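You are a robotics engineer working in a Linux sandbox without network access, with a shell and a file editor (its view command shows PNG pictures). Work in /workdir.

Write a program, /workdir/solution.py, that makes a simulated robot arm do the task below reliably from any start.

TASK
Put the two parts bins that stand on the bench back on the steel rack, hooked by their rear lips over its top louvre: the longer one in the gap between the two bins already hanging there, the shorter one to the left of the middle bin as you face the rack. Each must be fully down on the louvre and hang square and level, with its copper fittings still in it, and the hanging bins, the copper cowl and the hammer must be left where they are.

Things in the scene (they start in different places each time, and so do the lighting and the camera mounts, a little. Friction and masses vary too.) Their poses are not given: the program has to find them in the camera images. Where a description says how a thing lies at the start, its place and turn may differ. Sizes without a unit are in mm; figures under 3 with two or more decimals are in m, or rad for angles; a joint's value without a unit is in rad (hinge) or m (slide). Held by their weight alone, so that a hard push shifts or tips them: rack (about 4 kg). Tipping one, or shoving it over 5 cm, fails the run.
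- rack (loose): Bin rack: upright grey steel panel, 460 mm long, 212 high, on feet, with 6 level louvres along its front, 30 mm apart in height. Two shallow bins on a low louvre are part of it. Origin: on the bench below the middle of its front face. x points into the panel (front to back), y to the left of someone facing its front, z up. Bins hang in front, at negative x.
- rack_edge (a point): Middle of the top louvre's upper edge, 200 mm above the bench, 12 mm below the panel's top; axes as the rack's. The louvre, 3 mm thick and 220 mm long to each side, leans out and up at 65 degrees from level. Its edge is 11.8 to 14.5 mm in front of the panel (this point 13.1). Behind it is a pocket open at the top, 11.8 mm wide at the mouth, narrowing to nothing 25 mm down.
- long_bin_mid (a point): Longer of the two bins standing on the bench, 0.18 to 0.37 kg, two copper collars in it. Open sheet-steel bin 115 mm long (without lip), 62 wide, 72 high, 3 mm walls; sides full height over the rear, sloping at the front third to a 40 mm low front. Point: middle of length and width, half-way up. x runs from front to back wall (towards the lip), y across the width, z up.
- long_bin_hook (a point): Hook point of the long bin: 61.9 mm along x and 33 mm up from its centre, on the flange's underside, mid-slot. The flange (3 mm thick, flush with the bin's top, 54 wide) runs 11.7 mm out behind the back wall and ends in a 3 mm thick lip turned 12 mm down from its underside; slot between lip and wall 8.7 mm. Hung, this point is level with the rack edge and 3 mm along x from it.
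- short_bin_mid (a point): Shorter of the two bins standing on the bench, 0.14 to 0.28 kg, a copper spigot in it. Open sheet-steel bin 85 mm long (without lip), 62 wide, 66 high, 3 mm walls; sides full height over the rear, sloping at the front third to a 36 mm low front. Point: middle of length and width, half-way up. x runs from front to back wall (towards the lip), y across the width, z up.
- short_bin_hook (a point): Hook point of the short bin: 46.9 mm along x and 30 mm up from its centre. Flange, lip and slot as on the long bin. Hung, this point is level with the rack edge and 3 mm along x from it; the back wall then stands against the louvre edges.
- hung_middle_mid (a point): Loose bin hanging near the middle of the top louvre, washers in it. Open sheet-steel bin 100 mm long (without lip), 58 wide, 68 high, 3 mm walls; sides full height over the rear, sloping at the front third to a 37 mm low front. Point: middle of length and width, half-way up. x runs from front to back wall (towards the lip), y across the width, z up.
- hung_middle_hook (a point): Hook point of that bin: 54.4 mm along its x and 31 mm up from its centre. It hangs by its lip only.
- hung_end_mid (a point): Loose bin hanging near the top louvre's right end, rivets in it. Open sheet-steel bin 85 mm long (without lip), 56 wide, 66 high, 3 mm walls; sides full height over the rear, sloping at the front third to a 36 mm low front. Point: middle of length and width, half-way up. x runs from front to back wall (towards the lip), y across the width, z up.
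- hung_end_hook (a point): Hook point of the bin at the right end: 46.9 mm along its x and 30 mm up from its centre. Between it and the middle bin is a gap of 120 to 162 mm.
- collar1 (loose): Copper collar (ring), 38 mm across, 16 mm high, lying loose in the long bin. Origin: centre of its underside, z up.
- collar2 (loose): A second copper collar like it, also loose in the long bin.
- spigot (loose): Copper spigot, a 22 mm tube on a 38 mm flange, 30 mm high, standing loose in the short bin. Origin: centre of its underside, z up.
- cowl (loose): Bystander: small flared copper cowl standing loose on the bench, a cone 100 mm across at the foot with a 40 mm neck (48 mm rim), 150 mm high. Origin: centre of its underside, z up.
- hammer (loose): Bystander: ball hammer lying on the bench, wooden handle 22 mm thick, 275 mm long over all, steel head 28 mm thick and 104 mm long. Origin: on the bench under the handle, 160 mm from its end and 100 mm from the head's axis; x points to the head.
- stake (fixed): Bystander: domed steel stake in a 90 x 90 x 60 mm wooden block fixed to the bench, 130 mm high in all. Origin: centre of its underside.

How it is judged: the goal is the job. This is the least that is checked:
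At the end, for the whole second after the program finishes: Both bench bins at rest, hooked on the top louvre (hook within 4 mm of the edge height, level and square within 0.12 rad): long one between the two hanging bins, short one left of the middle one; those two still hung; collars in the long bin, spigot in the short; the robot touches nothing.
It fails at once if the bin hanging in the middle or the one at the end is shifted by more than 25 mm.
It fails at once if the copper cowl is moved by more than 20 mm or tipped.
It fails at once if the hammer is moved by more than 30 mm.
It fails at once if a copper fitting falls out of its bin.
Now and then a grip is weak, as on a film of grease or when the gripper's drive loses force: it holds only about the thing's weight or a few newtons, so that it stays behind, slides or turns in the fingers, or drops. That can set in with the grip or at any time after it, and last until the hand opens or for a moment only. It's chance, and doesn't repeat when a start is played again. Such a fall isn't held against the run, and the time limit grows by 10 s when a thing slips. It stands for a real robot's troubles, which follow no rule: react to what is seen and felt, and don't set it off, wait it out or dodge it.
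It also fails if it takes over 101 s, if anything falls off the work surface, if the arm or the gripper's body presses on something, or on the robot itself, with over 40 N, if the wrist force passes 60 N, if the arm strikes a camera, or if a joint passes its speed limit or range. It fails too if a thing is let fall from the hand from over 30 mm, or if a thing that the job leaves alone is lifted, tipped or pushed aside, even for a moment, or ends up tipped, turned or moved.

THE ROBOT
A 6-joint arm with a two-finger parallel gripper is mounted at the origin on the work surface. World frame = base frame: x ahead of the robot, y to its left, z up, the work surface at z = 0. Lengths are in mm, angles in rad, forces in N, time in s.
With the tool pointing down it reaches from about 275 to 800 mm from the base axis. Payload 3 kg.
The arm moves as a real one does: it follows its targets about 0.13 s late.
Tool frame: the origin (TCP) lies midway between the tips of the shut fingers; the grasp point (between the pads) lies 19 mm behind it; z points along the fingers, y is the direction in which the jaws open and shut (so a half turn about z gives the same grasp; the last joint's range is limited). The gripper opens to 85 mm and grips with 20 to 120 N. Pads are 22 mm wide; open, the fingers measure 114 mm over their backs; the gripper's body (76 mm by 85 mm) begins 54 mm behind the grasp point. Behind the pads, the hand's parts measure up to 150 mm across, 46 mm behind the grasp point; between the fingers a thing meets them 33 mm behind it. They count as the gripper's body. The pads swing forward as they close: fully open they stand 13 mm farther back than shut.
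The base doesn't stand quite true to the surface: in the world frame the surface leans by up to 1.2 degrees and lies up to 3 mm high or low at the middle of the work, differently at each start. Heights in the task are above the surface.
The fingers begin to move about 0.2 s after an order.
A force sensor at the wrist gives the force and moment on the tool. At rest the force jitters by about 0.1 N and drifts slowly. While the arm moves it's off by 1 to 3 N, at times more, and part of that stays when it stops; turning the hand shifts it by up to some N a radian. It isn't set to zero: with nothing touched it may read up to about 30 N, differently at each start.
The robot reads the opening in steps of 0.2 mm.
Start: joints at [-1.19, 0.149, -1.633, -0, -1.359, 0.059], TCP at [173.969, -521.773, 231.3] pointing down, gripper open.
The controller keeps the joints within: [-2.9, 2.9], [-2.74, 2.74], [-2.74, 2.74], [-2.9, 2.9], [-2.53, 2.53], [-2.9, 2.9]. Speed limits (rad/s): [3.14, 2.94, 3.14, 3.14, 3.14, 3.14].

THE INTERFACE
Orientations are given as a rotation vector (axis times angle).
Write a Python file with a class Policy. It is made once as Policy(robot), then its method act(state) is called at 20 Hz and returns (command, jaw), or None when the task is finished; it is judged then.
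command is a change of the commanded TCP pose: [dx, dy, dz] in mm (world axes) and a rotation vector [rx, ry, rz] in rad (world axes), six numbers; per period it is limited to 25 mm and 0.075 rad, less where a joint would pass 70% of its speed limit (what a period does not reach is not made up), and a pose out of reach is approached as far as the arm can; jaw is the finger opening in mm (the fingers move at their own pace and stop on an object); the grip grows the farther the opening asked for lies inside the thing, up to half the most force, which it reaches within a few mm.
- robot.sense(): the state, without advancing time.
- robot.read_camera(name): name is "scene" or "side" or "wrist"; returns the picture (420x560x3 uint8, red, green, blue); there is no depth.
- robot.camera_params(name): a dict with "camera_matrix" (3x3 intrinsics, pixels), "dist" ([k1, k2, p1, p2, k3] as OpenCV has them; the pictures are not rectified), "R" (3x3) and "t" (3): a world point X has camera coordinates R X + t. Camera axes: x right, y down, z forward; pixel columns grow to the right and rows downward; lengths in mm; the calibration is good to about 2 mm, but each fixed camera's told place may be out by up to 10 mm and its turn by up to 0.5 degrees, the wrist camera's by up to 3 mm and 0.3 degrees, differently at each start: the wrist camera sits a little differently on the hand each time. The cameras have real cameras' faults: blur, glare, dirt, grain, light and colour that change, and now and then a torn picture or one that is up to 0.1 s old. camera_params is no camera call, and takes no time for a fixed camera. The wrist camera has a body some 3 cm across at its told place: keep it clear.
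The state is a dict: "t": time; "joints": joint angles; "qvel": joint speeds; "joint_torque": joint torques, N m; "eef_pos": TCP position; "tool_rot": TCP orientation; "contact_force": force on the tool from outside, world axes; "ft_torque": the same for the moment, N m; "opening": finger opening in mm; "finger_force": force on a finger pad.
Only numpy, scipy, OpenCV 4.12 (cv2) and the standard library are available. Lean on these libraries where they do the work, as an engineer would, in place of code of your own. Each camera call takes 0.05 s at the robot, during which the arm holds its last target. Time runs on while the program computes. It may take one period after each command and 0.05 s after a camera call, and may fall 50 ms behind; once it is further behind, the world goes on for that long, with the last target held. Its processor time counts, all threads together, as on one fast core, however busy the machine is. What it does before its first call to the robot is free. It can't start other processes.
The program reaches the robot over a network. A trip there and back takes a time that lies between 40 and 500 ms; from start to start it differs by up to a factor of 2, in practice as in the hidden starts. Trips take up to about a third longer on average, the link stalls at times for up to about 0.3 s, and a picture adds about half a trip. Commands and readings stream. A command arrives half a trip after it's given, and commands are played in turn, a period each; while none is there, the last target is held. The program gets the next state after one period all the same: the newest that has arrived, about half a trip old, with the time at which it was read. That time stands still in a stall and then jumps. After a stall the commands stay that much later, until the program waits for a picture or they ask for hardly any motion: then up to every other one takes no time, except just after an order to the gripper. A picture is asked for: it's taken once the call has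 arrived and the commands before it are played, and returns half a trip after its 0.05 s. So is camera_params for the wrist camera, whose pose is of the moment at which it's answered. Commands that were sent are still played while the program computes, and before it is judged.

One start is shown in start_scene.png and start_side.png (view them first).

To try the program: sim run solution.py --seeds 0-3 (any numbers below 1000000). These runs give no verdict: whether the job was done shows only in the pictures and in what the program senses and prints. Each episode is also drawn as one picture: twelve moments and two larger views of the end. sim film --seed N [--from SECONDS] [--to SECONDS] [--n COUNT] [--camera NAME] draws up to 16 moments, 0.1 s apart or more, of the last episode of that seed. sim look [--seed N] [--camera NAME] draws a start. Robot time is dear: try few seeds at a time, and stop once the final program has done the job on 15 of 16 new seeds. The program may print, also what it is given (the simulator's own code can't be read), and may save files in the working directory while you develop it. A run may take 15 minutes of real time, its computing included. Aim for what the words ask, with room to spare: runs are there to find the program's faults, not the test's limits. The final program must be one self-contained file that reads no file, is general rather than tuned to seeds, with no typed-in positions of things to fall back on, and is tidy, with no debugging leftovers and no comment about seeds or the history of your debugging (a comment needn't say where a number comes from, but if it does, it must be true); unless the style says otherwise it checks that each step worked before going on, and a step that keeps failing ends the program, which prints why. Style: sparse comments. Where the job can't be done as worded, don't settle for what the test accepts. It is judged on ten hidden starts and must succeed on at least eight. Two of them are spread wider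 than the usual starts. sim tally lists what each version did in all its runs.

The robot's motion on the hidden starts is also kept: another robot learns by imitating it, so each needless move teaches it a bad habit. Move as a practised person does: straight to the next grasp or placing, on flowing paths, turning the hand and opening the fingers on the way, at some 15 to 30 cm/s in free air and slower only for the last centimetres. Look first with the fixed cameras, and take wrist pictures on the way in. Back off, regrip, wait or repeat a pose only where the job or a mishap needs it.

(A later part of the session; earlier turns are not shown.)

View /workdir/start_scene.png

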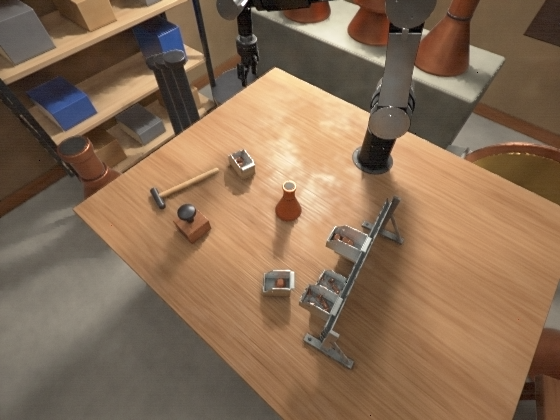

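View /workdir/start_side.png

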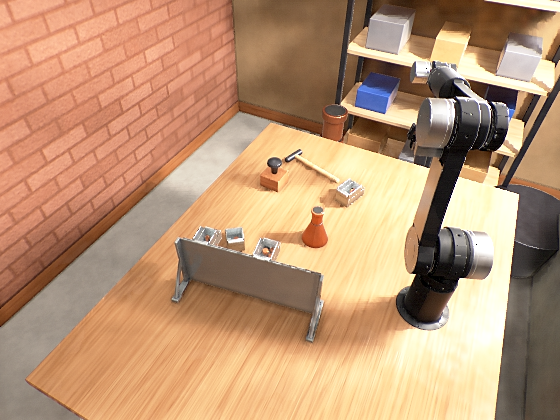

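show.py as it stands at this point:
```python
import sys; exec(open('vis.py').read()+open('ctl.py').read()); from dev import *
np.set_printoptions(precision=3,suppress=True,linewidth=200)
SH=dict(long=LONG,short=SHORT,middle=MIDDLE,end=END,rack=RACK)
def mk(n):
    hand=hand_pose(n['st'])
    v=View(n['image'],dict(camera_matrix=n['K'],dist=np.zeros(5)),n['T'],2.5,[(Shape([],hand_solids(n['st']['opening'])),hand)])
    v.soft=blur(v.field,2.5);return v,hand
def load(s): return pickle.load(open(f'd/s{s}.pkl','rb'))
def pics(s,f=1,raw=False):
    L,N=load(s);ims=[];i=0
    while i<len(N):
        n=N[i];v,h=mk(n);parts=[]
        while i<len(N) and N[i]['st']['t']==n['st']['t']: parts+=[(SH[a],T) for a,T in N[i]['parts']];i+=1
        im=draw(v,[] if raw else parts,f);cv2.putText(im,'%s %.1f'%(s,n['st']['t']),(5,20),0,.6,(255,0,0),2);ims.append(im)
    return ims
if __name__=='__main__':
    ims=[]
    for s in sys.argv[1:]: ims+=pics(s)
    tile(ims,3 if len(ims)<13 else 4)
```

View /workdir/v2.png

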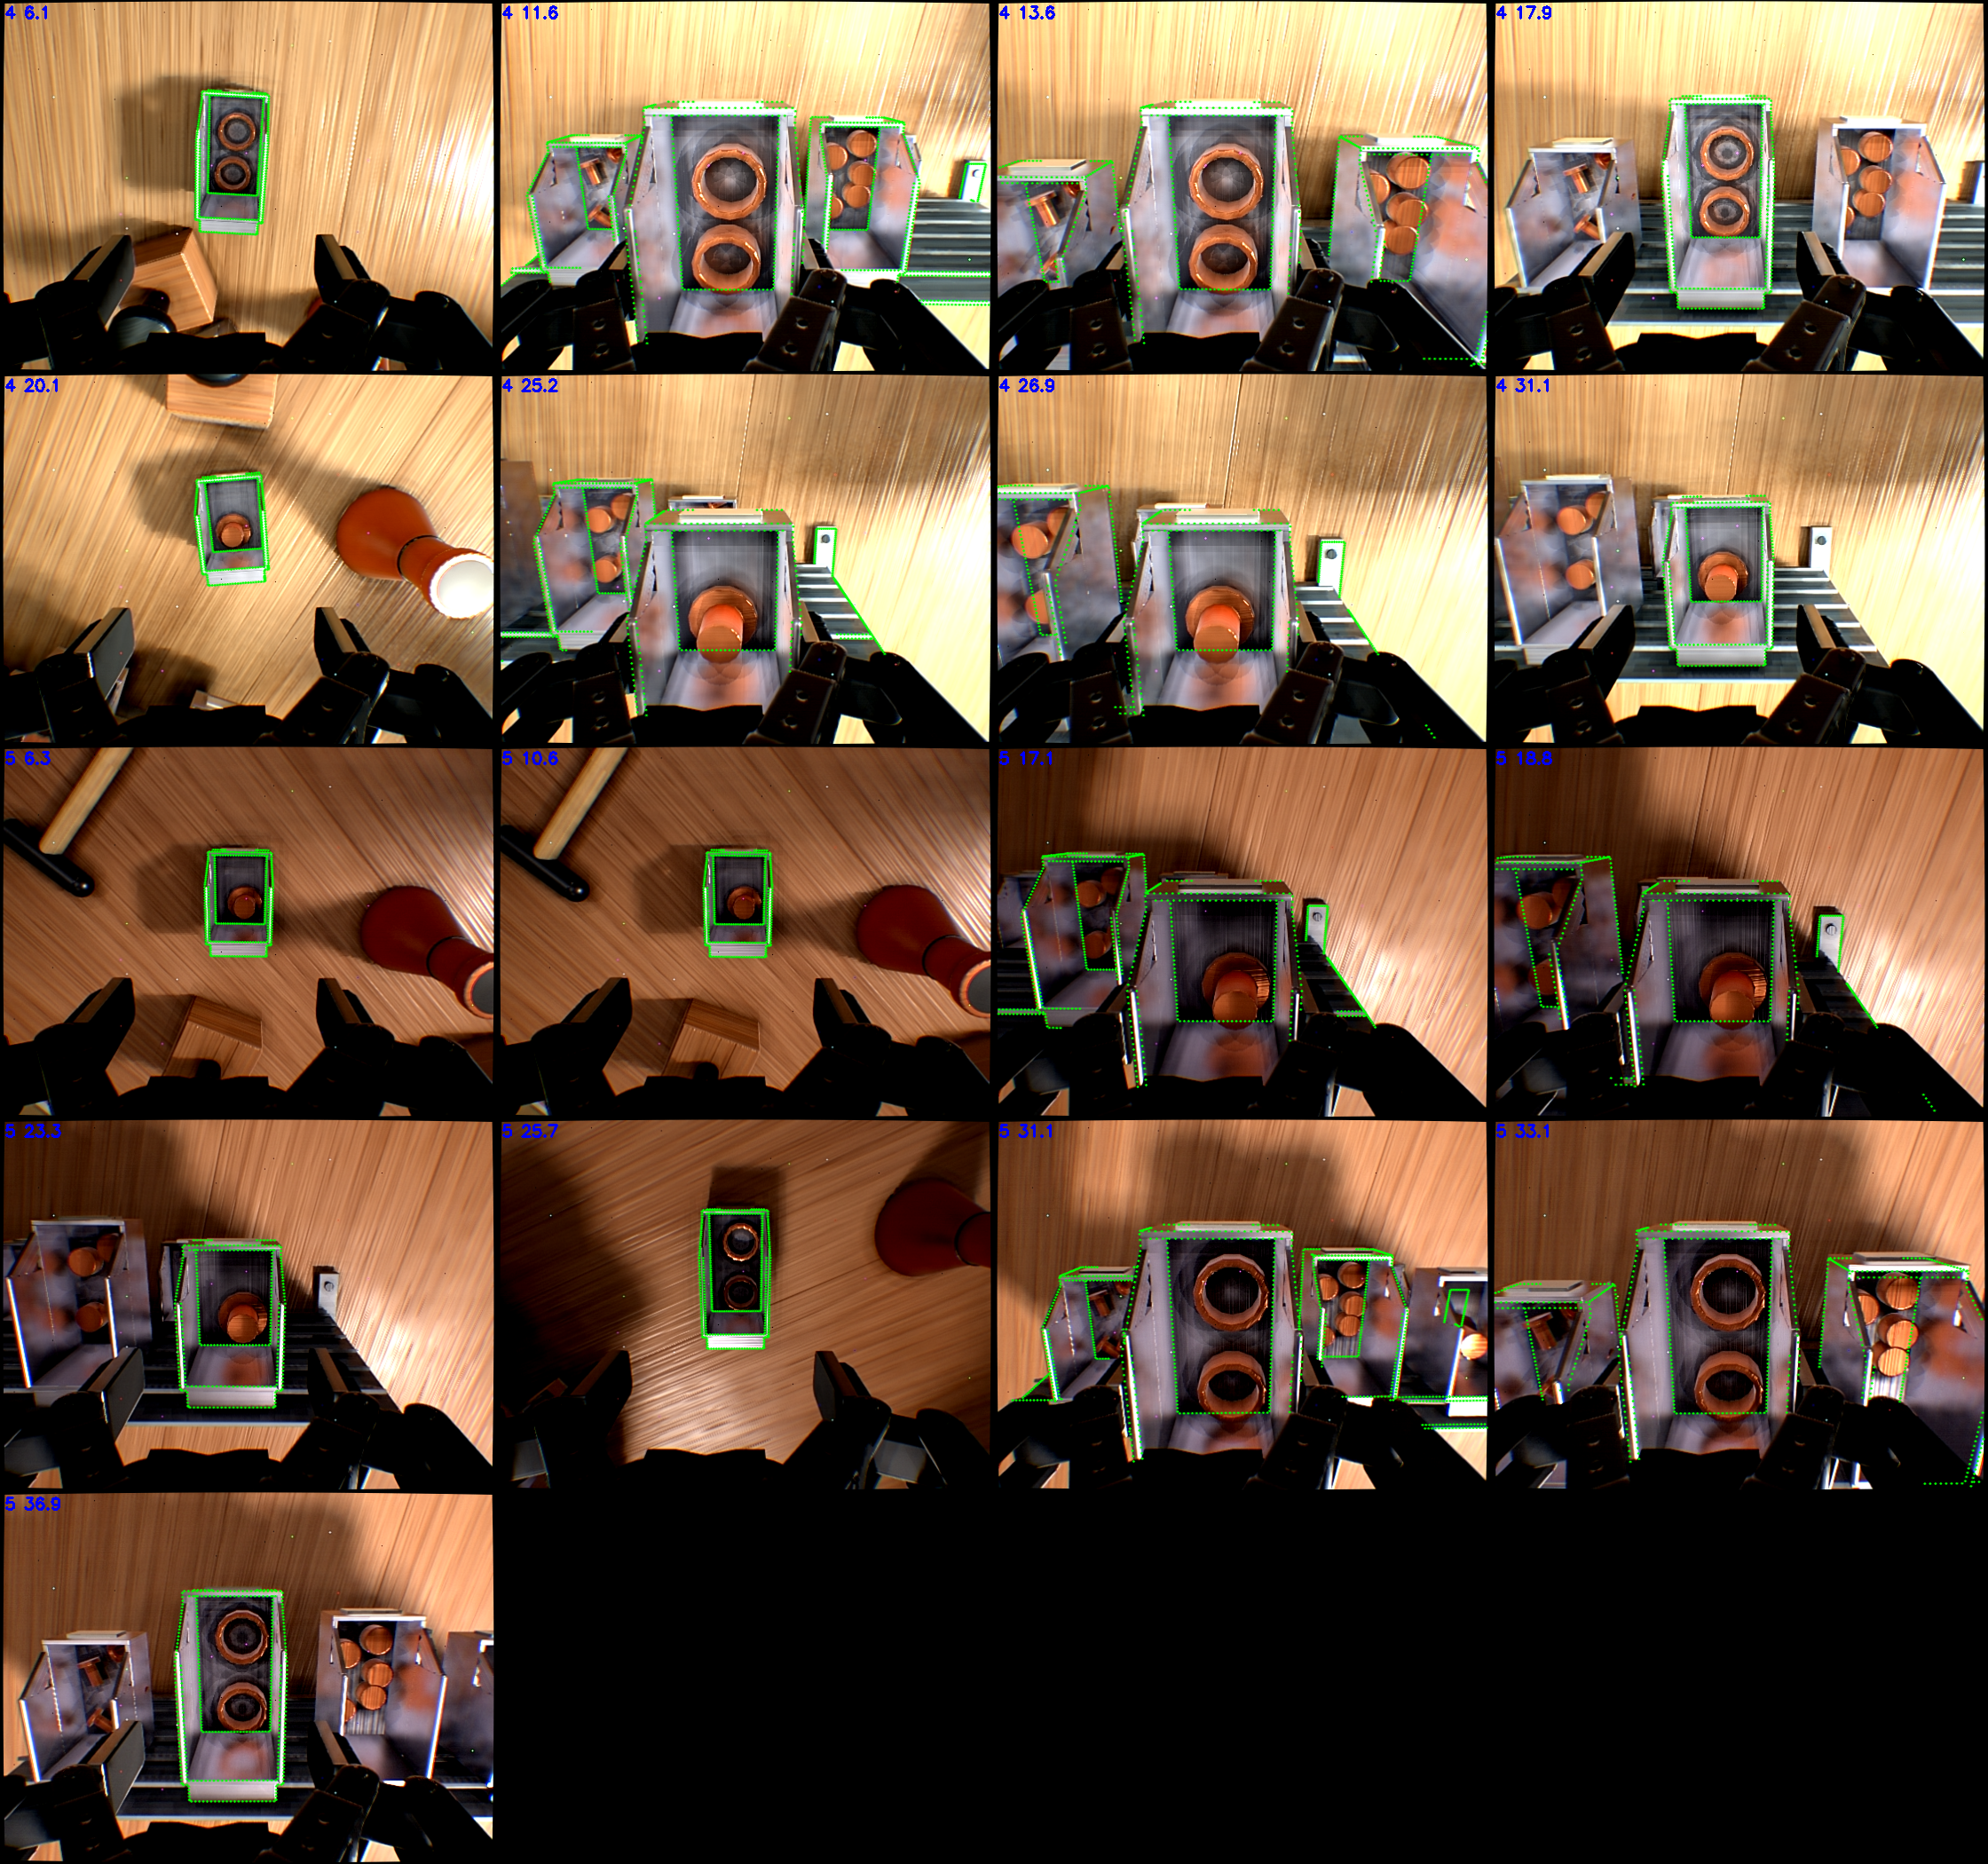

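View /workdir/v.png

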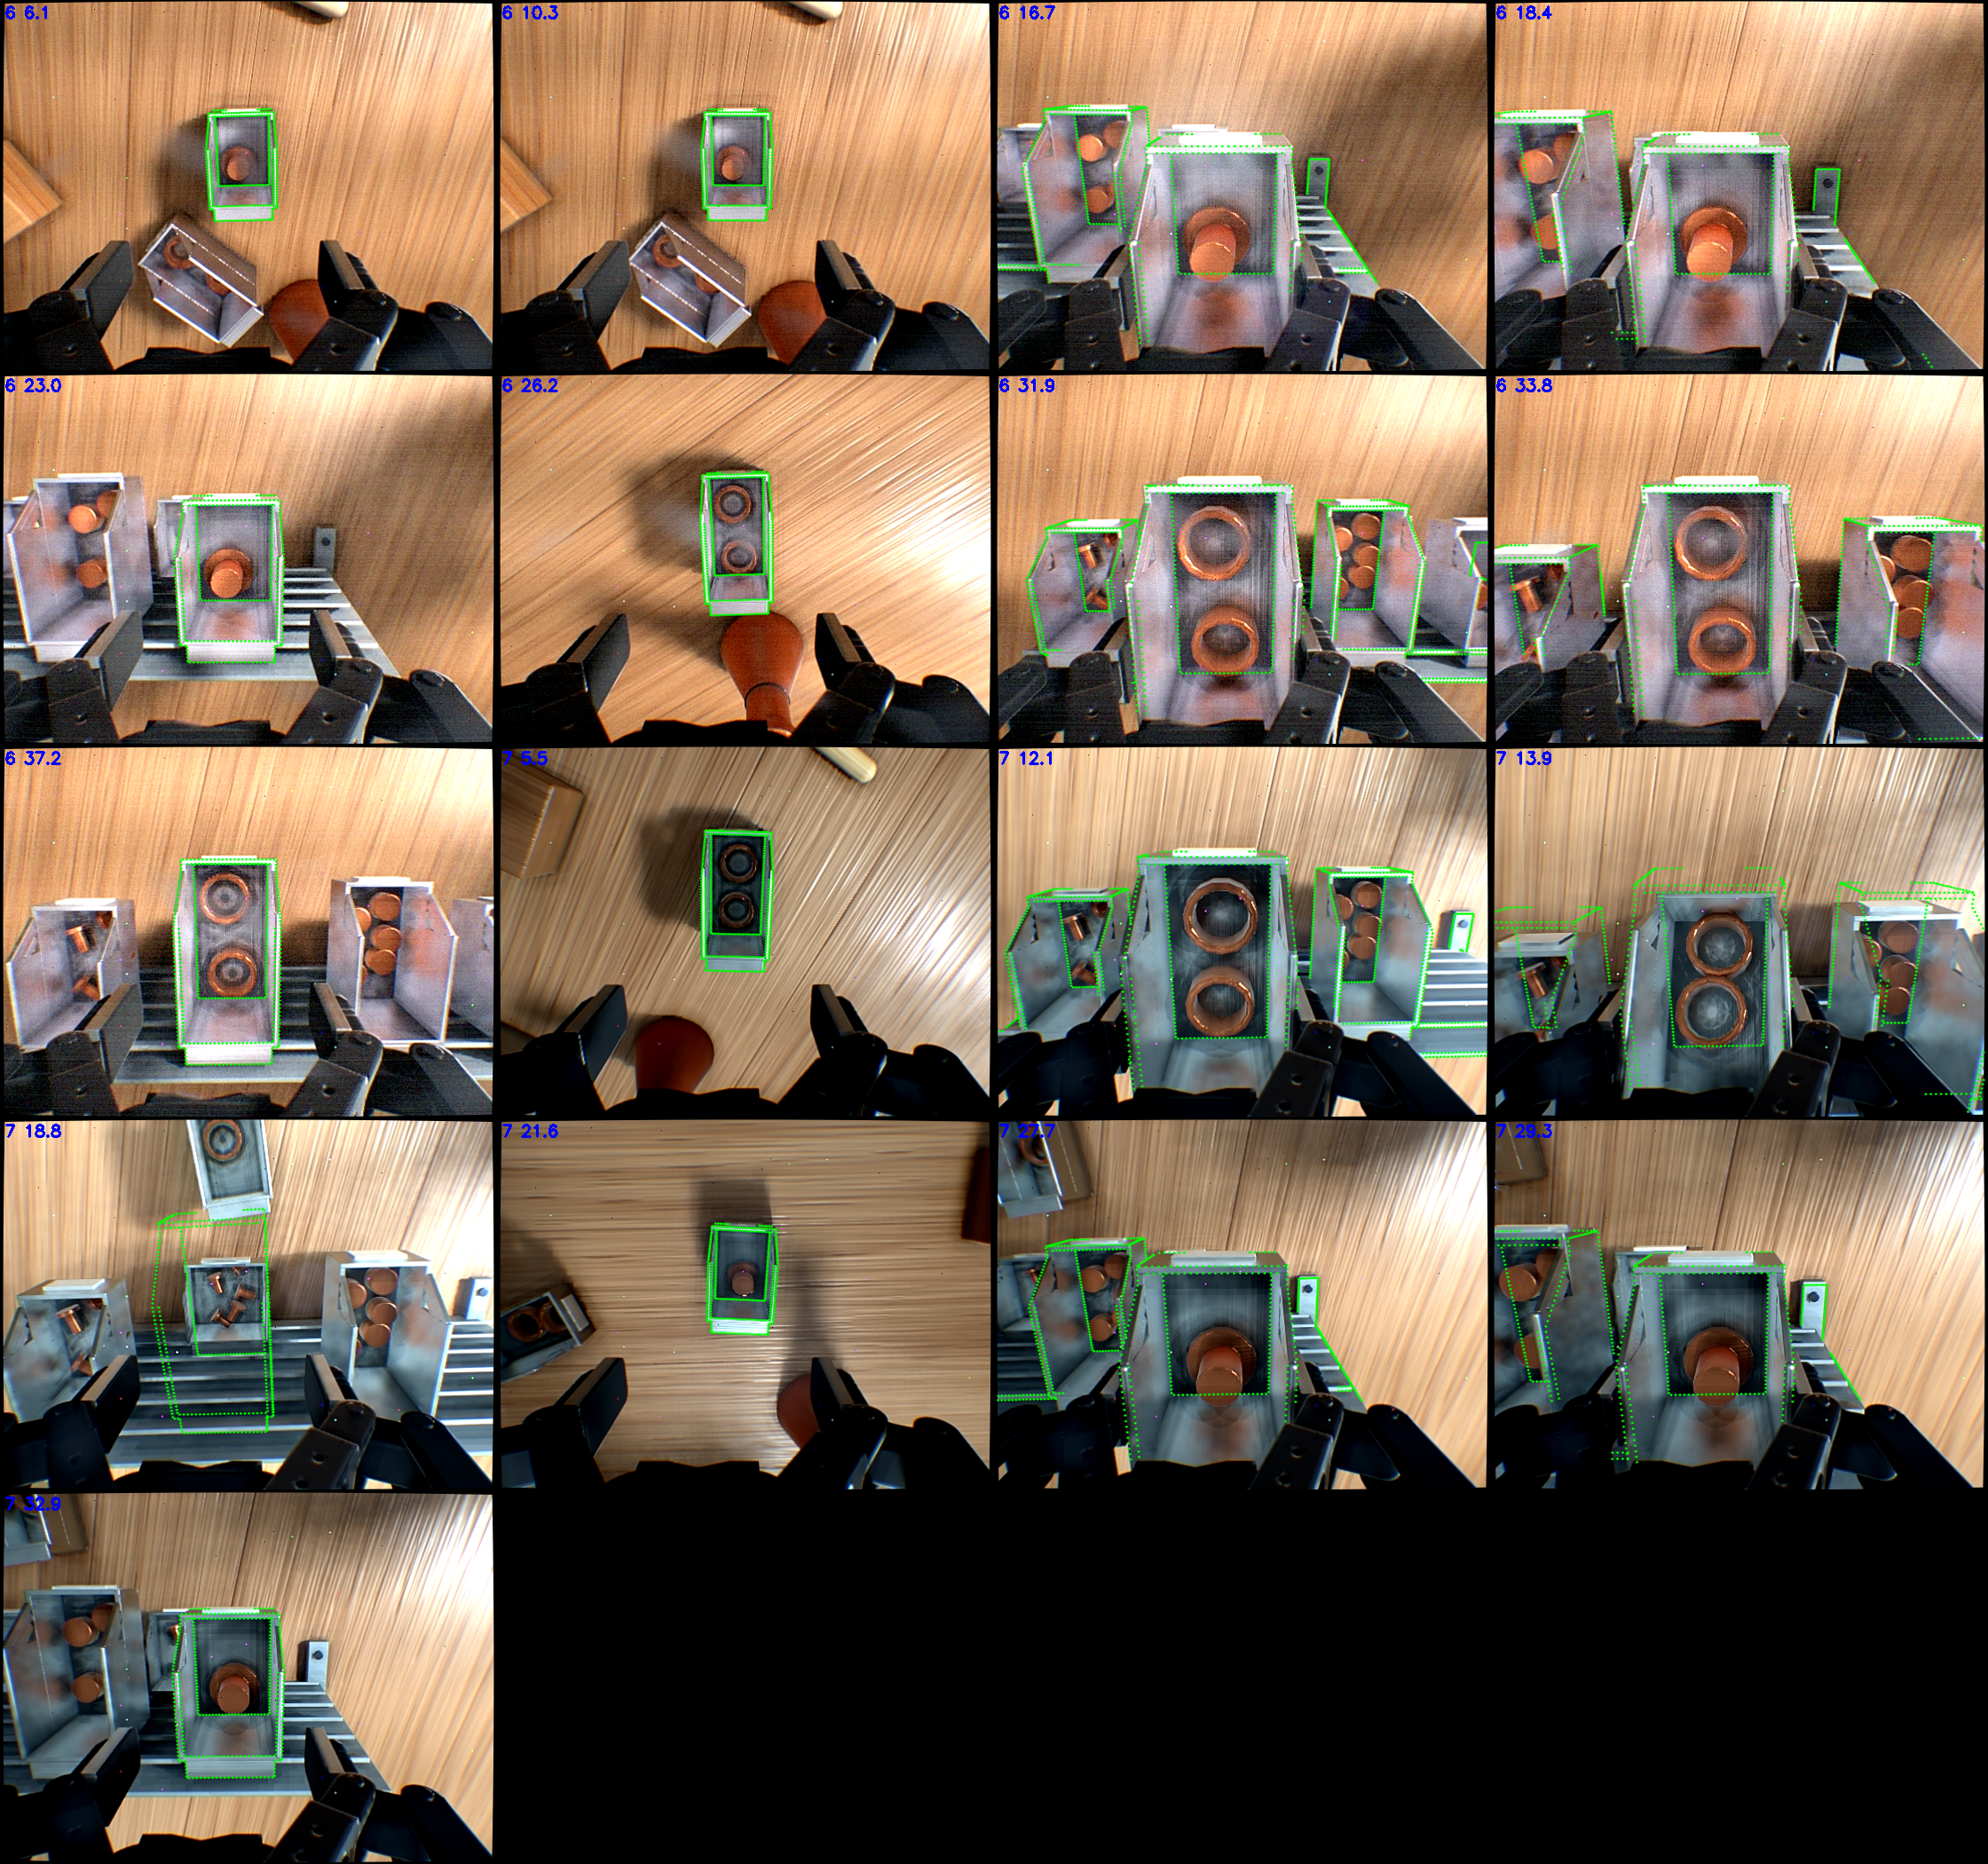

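```bash
cd /workdir; cat > lg.py <<'E'
from show import *
L,N=load(sys.argv[1]);a,b=map(float,sys.argv[2:4]);k=int(sys.argv[4])
for st,tg,j in L[::k]:
    if a<st['t']<b: print('%.2f'%st['t'],st['eef_pos'].round(1),tg[:3].round(1),j,'%.1f %.1f'%(st['opening'],st['finger_force']),st['contact_force'].round(1),st['ft_torque'].round(2))
E
python3 lg.py 5 7.6 9.9 2; echo; python3 lg.py 6 7.6 9.6 2; echo; python3 lg.py 7 11.2 15 2
cat > t6.py <<'E'
from show import *
for s in [4,5,6,7]:
    L,N=load(s)
    for i,n in enumerate(N):
        if n['tag'] in('rack','hung'):
            v,h=mk(n)
            if n['tag']=='rack': v.screens.append((SH[N[i-1]['parts'][0][0]],N[i-1]['parts'][0][1]));q0=n['a'][1];sh=SH[N[i-1]['parts'][0][0]];y=(inv(pose(*q0[:6]))@h)[1,3];ref=pose(*q0[:6])@pose(-13,y,200)
            sc,q=locate_rack(v,q0,6)
            e=coords(inv(ref)@pose(*q[:6])@pose(-13,(inv(pose(*q[:6]))@ref)[1,3],200))
            print(s,n['tag'],'%.1f %.2f'%(n['st']['t'],sc),e,np.abs(n['st']['qvel']).max().round(3), n['a'][1][[0,2]] if n['tag']=='hung' else '')
E
python3 t6.py
```

```text
7.69 [ 550.5 -287.7   66.6] [ 549.  -288.8   18.6] 82.0 81.9 0.0 [ 3.3 -6.3 -1.6] [-0.36 -0.21 -0.24]
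7.79 [ 550.1 -287.5   47. ] [ 549.  -288.8   18.6] 52.0 81.9 0.0 [ 3.9 -5.8 -0.7] [-0.34 -0.18 -0.21]
7.88 [ 550.1 -287.5   34.2] [ 549.  -288.8   20. ] 52.0 81.9 0.0 [ 5.1 -6.2 -1.2] [-0.35 -0.21 -0.21]
7.96 [ 550.  -287.5   27. ] [ 549.  -288.8   21.4] 52.0 81.9 0.0 [ 4.  -5.7 -1.9] [-0.35 -0.21 -0.19]
8.09 [ 550.  -287.4   20.5] [ 549.  -288.8   22.8] 52.0 81.9 0.0 [ 4.5 -5.9 -1. ] [-0.33 -0.21 -0.2 ]
8.15 [ 550.1 -287.5   19.8] [ 549.  -288.8   23.5] 52.0 81.9 0.0 [ 4.  -5.8 -1. ] [-0.33 -0.21 -0.2 ]
8.28 [ 550.2 -287.5   19.7] [ 549.  -288.8   23.5] 52.0 79.6 0.0 [ 3.8 -5.7 -1. ] [-0.33 -0.2  -0.2 ]
8.39 [ 550.2 -287.6   19.8] [ 549.  -288.8   23.5] 52.0 64.8 0.5 [ 4.8 -6.6  0.4] [-0.49 -0.33 -0.2 ]
8.47 [ 550.3 -287.9   20.1] [ 549.  -288.8   24.8] 52.0 61.3 69.6 [ 8.4 -3.2 22.4] [ 0.42 -0.56 -0.27]
8.58 [ 550.3 -287.9   20.1] [ 549.  -288.8   30.6] 52.0 61.3 69.0 [ 8.8 -3.5 17.3] [ 0.31 -0.6  -0.29]
8.68 [ 550.  -288.1   19.9] [ 549.  -288.8   42.2] 52.0 61.6 35.2 [ 4.5 -5.8 -2.6] [-0.32 -0.24 -0.22]
8.78 [ 549.  -288.1   19.9] [ 549.  -288.8   59.5] 52.0 61.9 8.6 [ 4.8 -5.8 -1.6] [-0.34 -0.24 -0.22]
8.89 [ 548.1 -288.3   21.2] [ 549.  -288.8   82.6] 52.0 61.9 7.9 [ 4.5 -6.3 -1.8] [-0.39 -0.25 -0.22]
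8.99 [ 547.3 -288.2   25.9] [ 549.  -288.8  109. ] 52.0 61.9 6.7 [ 4.2 -6.7 -1.9] [-0.39 -0.27 -0.22]
9.09 [ 545.6 -287.6   34.9] [ 549.  -288.8  135.5] 52.0 61.9 4.8 [ 3.6 -5.9 -2. ] [-0.36 -0.24 -0.21]
9.18 [ 545.7 -287.6   49.2] [ 549.  -288.7  159. ] 52.0 61.8 7.9 [ 3.6 -5.5 -1.9] [-0.32 -0.18 -0.21]
9.26 [ 546.6 -288.1   65. ] [ 548.9 -288.3  169.2] 82.0 54.7 0.0 [ 4.1 -6.3 -1.5] [-0.37 -0.24 -0.21]
9.28 [ 546.9 -288.2   70.8] [ 548.9 -288.3  172.1] 82.0 52.5 0.0 [ 3.5 -6.2 -1.4] [-0.37 -0.22 -0.2 ]
9.48 [ 547.6 -288.5  122.7] [ 548.9 -288.4  180.2] 82.0 52.1 0.0 [ 3.2 -6.3 -1.1] [-0.38 -0.2  -0.22]
9.57 [ 548.4 -288.9  142.9] [ 549.  -288.6  192.7] 82.0 52.1 0.0 [ 3.7 -6.2  0.7] [-0.36 -0.2  -0.22]
9.68 [ 548.5 -289.   153. ] [ 549.  -288.7  203.4] 82.0 52.1 0.0 [ 4.4 -6.4 -1.1] [-0.35 -0.23 -0.22]
9.78 [ 547.6 -288.6  164.7] [ 549.  -288.8  208.8] 82.0 52.1 0.0 [ 4.8 -6.9 -0.2] [-0.34 -0.24 -0.21]
9.86 [ 548.7 -289.1  170. ] [ 549.  -288.8  210. ] 82.0 52.1 0.0 [ 4.5 -6.  -0.4] [-0.35 -0.23 -0.23]

7.62 [ 495.6 -292.1   46.9] [ 494.  -293.5   33.2] 52.0 81.9 0.0 [-1.2  5.7 -0.1] [ 0.19  0.08 -0.16]
7.69 [ 495.4 -292.    40.2] [ 494.  -293.5   34.6] 52.0 81.9 0.0 [-1.5  6.4  0.3] [ 0.2   0.07 -0.17]
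7.83 [ 495.3 -292.    32.9] [ 494.  -293.5   36. ] 52.0 81.9 0.0 [-1.6  6.   0.3] [ 0.18  0.08 -0.16]
7.91 [ 495.4 -292.    32.2] [ 494.  -293.5   36. ] 52.0 81.9 0.0 [-1.7  5.8  0.7] [ 0.19  0.09 -0.14]
7.97 [ 495.4 -292.    32.1] [ 494.  -293.5   36. ] 52.0 81.9 0.0 [-1.5  6.   0.8] [ 0.2   0.09 -0.14]
8.11 [ 495.3 -292.3   32.1] [ 494.  -293.5   36. ] 52.0 66.1 0.0 [-1.8  6.   1.2] [ 0.18  0.09 -0.14]
8.21 [ 495.3 -292.9   32.5] [ 494.  -293.5   37.3] 52.0 61.1 70.5 [ 3.5  8.5 27.6] [ 0.58 -0.41 -0.13]
8.28 [ 495.3 -292.9   32.6] [ 494.  -293.5   43.1] 52.0 61.1 69.2 [ 2.6  6.8 15.8] [ 0.32 -0.43 -0.14]
8.42 [ 494.6 -292.9   32.4] [ 494.  -293.5   54.7] 52.0 61.6 32.1 [-1.7  6.1 -0.9] [ 0.21  0.06 -0.16]
8.53 [ 493.4 -292.9   32.5] [ 494.  -293.5   72. ] 52.0 61.8 17.1 [-2.   6.  -1.1] [ 0.2   0.07 -0.16]
8.63 [ 493.2 -293.1   33.7] [ 494.  -293.5   95.1] 52.0 61.8 16.3 [-1.7  5.8 -1. ] [ 0.22  0.05 -0.16]
8.72 [ 493.  -293.2   35.8] [ 494.  -293.5  121.5] 52.0 61.8 15.2 [-1.3  5.8 -0.4] [ 0.17  0.04 -0.15]
8.82 [ 491.6 -292.5   41.5] [ 494.  -293.5  147.6] 52.0 61.8 12.4 [-1.2  5.8 -0.9] [ 0.16  0.01 -0.13]
8.91 [ 490.6 -292.    50. ] [ 493.9 -292.7  169.9] 52.0 61.6 14.4 [-2.1  5.6 -1.3] [ 0.18  0.07 -0.15]
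9.03 [ 492.  -292.8   69.6] [ 493.6 -291.4  179.2] 82.0 55.0 0.0 [-0.9  6.3  0.9] [ 0.19  0.03 -0.16]
9.13 [ 492.7 -293.2   94. ] [ 493.6 -291.6  181.9] 82.0 52.1 0.0 [-2.1  5.4  0.8] [ 0.19  0.09 -0.15]
9.21 [ 492.9 -293.3  112.2] [ 493.7 -292.1  189.3] 82.0 52.1 0.0 [-1.6  4.2  0.9] [ 0.17  0.06 -0.15]
9.32 [ 493.  -293.4  139.9] [ 493.9 -292.8  199.6] 82.0 52.1 0.0 [-0.7  5.3  1.5] [ 0.16  0.07 -0.13]
9.43 [ 493.  -293.3  165.3] [ 494.  -293.3  207. ] 82.0 52.1 0.0 [-1.   5.4  1.3] [ 0.18  0.08 -0.12]
9.51 [ 492.9 -293.3  177.7] [ 494.  -293.5  209.7] 82.0 52.1 0.0 [-2.1  5.6  1.6] [ 0.19  0.1  -0.14]

11.25 [513.7 267.5 259.2] [520.7 348.6 256.8] 52.0 61.3 66.2 [-0.1 -4.6 -2.1] [-0.1  -0.06 -0.05]
11.35 [516.4 292.8 260.9] [521.  351.7 257. ] 52.0 61.3 66.2 [ 1.4 -3.9 -2.6] [-0.04 -0.07 -0.04]
11.37 [516.8 296.8 261.1] [521. 352. 257.] 52.0 61.3 66.2 [ 1.  -3.1 -3.9] [-0.03 -0.06 -0.04]
11.37 [516.8 296.8 261.1] [521.  352.  256.7] 52.0 61.3 66.2 [ 1.  -3.1 -3.9] [-0.03 -0.06 -0.04]
12.67 [521.1 351.7 257.6] [521.1 351.8 253.9] 52.0 61.3 66.2 [ 1.9 -4.6 -3.2] [-0.05 -0.08 -0.03]
12.77 [521.1 351.7 257.5] [521.3 351.3 246.3] 52.0 61.3 66.2 [ 1.7 -4.4 -3.5] [-0.06 -0.09 -0.02]
12.87 [521.1 351.7 257.5] [521.7 350.5 233.4] 52.0 61.3 66.2 [ 1.5 -4.3 -3.1] [-0.08 -0.08 -0.03]
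12.97 [521.1 351.8 257.5] [522.1 349.4 217.8] 52.0 61.3 66.2 [ 1.7 -4.7 -3.2] [-0.1  -0.09 -0.03]
13.06 [521.1 352.  257.3] [522.5 348.6 205.3] 52.0 61.3 66.2 [ 1.5 -4.7 -2.1] [-0.09 -0.06 -0.03]
13.15 [522.2 353.2 252.8] [522.7 348.1 197.8] 52.0 61.3 66.2 [ 1.4 -3.9 -1.8] [-0.07 -0.12 -0.05]
13.27 [521.9 351.9 239. ] [522.8 347.9 195. ] 52.0 61.3 73.3 [ 10.3 -39.5  54.9] [-4.66 -1.91 -0.25]
13.37 [523.1 350.6 228.9] [522.8 347.9 194.7] 52.0 61.3 74.8 [  2.9 -26.6  35.9] [-2.29 -0.27  0.03]
13.46 [524.  350.  217.8] [522.8 347.8 194.6] 52.0 61.3 78.3 [  5.  -21.6  27.8] [-1.6  -0.5  -0.07]
14.07 [523.9 348.9 200.5] [523.  346.7 193.6] 52.0 61.3 82.4 [  4.4 -22.   25.3] [-1.39 -0.3  -0.08]
14.18 [523.9 348.9 200.5] [523.4 344.4 191.5] 52.0 61.3 82.4 [  4.5 -21.9  25.4] [-1.4  -0.31 -0.08]
14.28 [523.9 348.9 200.5] [523.9 341.7 188.5] 52.0 61.3 82.4 [  4.4 -21.5  25.1] [-1.39 -0.31 -0.08]
14.38 [524.  348.8 199.8] [524.2 340.3 184.9] 52.0 61.3 82.3 [  4.9 -21.9  23.7] [-1.37 -0.39 -0.14]
14.48 [524.1 348.3 196.6] [524.1 340.5 182.3] 52.0 61.3 81.1 [  5.3 -18.7  23. ] [-0.81 -0.65 -0.31]
14.58 [524.1 346.8 191.8] [524.  341.1 180. ] 52.0 61.3 79.6 [  5.9 -19.3  22.9] [-0.71 -0.46 -0.21]
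14.68 [521.9 345.3 185.6] [523.8 341.8 177.8] 52.0 61.3 77.9 [ 0.9 -4.3 -4. ] [-0.21 -0.06 -0.04]
14.78 [520.9 343.4 180.6] [523.7 342.4 176. ] 52.0 61.3 77.9 [ 0.8 -5.  -3.7] [-0.28 -0.06 -0.04]
14.88 [522.2 342.  179.9] [523.7 342.6 175.4] 52.0 61.3 77.9 [ 1.6 -5.1 -2.7] [-0.27 -0.1  -0.06]
14.99 [523.2 342.1 179.3] [523.6 343.  174.9] 52.0 61.3 77.9 [ 1.1 -5.  -2.9] [-0.25 -0.1  -0.05]
4 rack 11.6 0.73 [-0.021 -0.    -0.002  0.    -0.001  0.   ] 0.006 
4 rack 13.6 0.50 [-1.407  0.     0.805  0.001 -0.009 -0.002] 0.006 
4 hung 17.9 0.52 [-0.329 -0.002  0.172  0.003  0.002  0.005] 0.032 [-0.397  0.59 ]
4 rack 25.2 0.70 [ 0.019 -0.     0.013  0.     0.001  0.   ] 0.009 
4 rack 26.9 0.66 [-5.503 -0.063  8.338  0.007 -0.007  0.003] 0.029 
4 hung 31.1 0.52 [-0.889 -0.022  1.878  0.007 -0.005  0.008] 0.004 [-1.172  2.032]
5 rack 17.1 0.84 [-0.079  0.     0.052 -0.    -0.002  0.   ] 0.008 
5 rack 18.8 0.68 [-1.267 -0.001  2.119 -0.001 -0.001  0.001] 0.009 
5 hung 23.3 0.57 [-0.555  0.001 -0.061 -0.002 -0.002 -0.002] 0.003 [-0.709 -1.065]
5 rack 31.1 0.45 [-0.169  0.001  0.367 -0.001 -0.005 -0.002] 0.024 
5 rack 33.1 0.69 [-3.404 -0.039  2.044  0.003 -0.016  0.013] 0.007 
5 hung 36.9 0.49 [-3.125 -0.049  2.419  0.003 -0.008  0.016] 0.007 [-3.774  2.37 ]
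6 rack 16.7 0.70 [ 0.007 -0.    -0.009 -0.     0.    -0.   ] 0.008 
6 rack 18.4 0.68 [-0.954  0.007  2.471  0.003  0.001 -0.004] 0.003 
6 hung 23.0 0.50 [-0.206  0.002 -0.742  0.001 -0.005  0.003] 0.007 [-1.369  0.006]
6 rack 31.9 0.47 [-0.085  0.    -0.043  0.    -0.005  0.001] 0.012 
6 rack 33.8 0.60 [-0.722  0.004  3.11  -0.001 -0.002 -0.001] 0.012 
6 hung 37.2 0.44 [ 0.691  0.007  2.971  0.    -0.004 -0.002] 0.007 [0.276 3.128]
7 rack 12.1 0.73 [-0.148  0.     0.197  0.    -0.004 -0.001] 0.005 
7 rack 13.9 0.41 [ 9.672 -0.08   4.44  -0.008 -0.011  0.001] 0.003 
7 hung 18.8 0.77 [13.258  0.282  0.871  0.021  0.002 -0.   ] 0.004 [0.308 2.909]
7 rack 27.7 0.83 [ 0.056 -0.    -0.021 -0.     0.001 -0.   ] 0.023 
7 rack 29.3 0.69 [-6.896  0.053  8.987 -0.005 -0.006 -0.002] 0.005 
7 hung 32.9 0.58 [-2.732 -0.02   3.123  0.    -0.006  0.006] 0.018 [-3.154  2.73 ]
```

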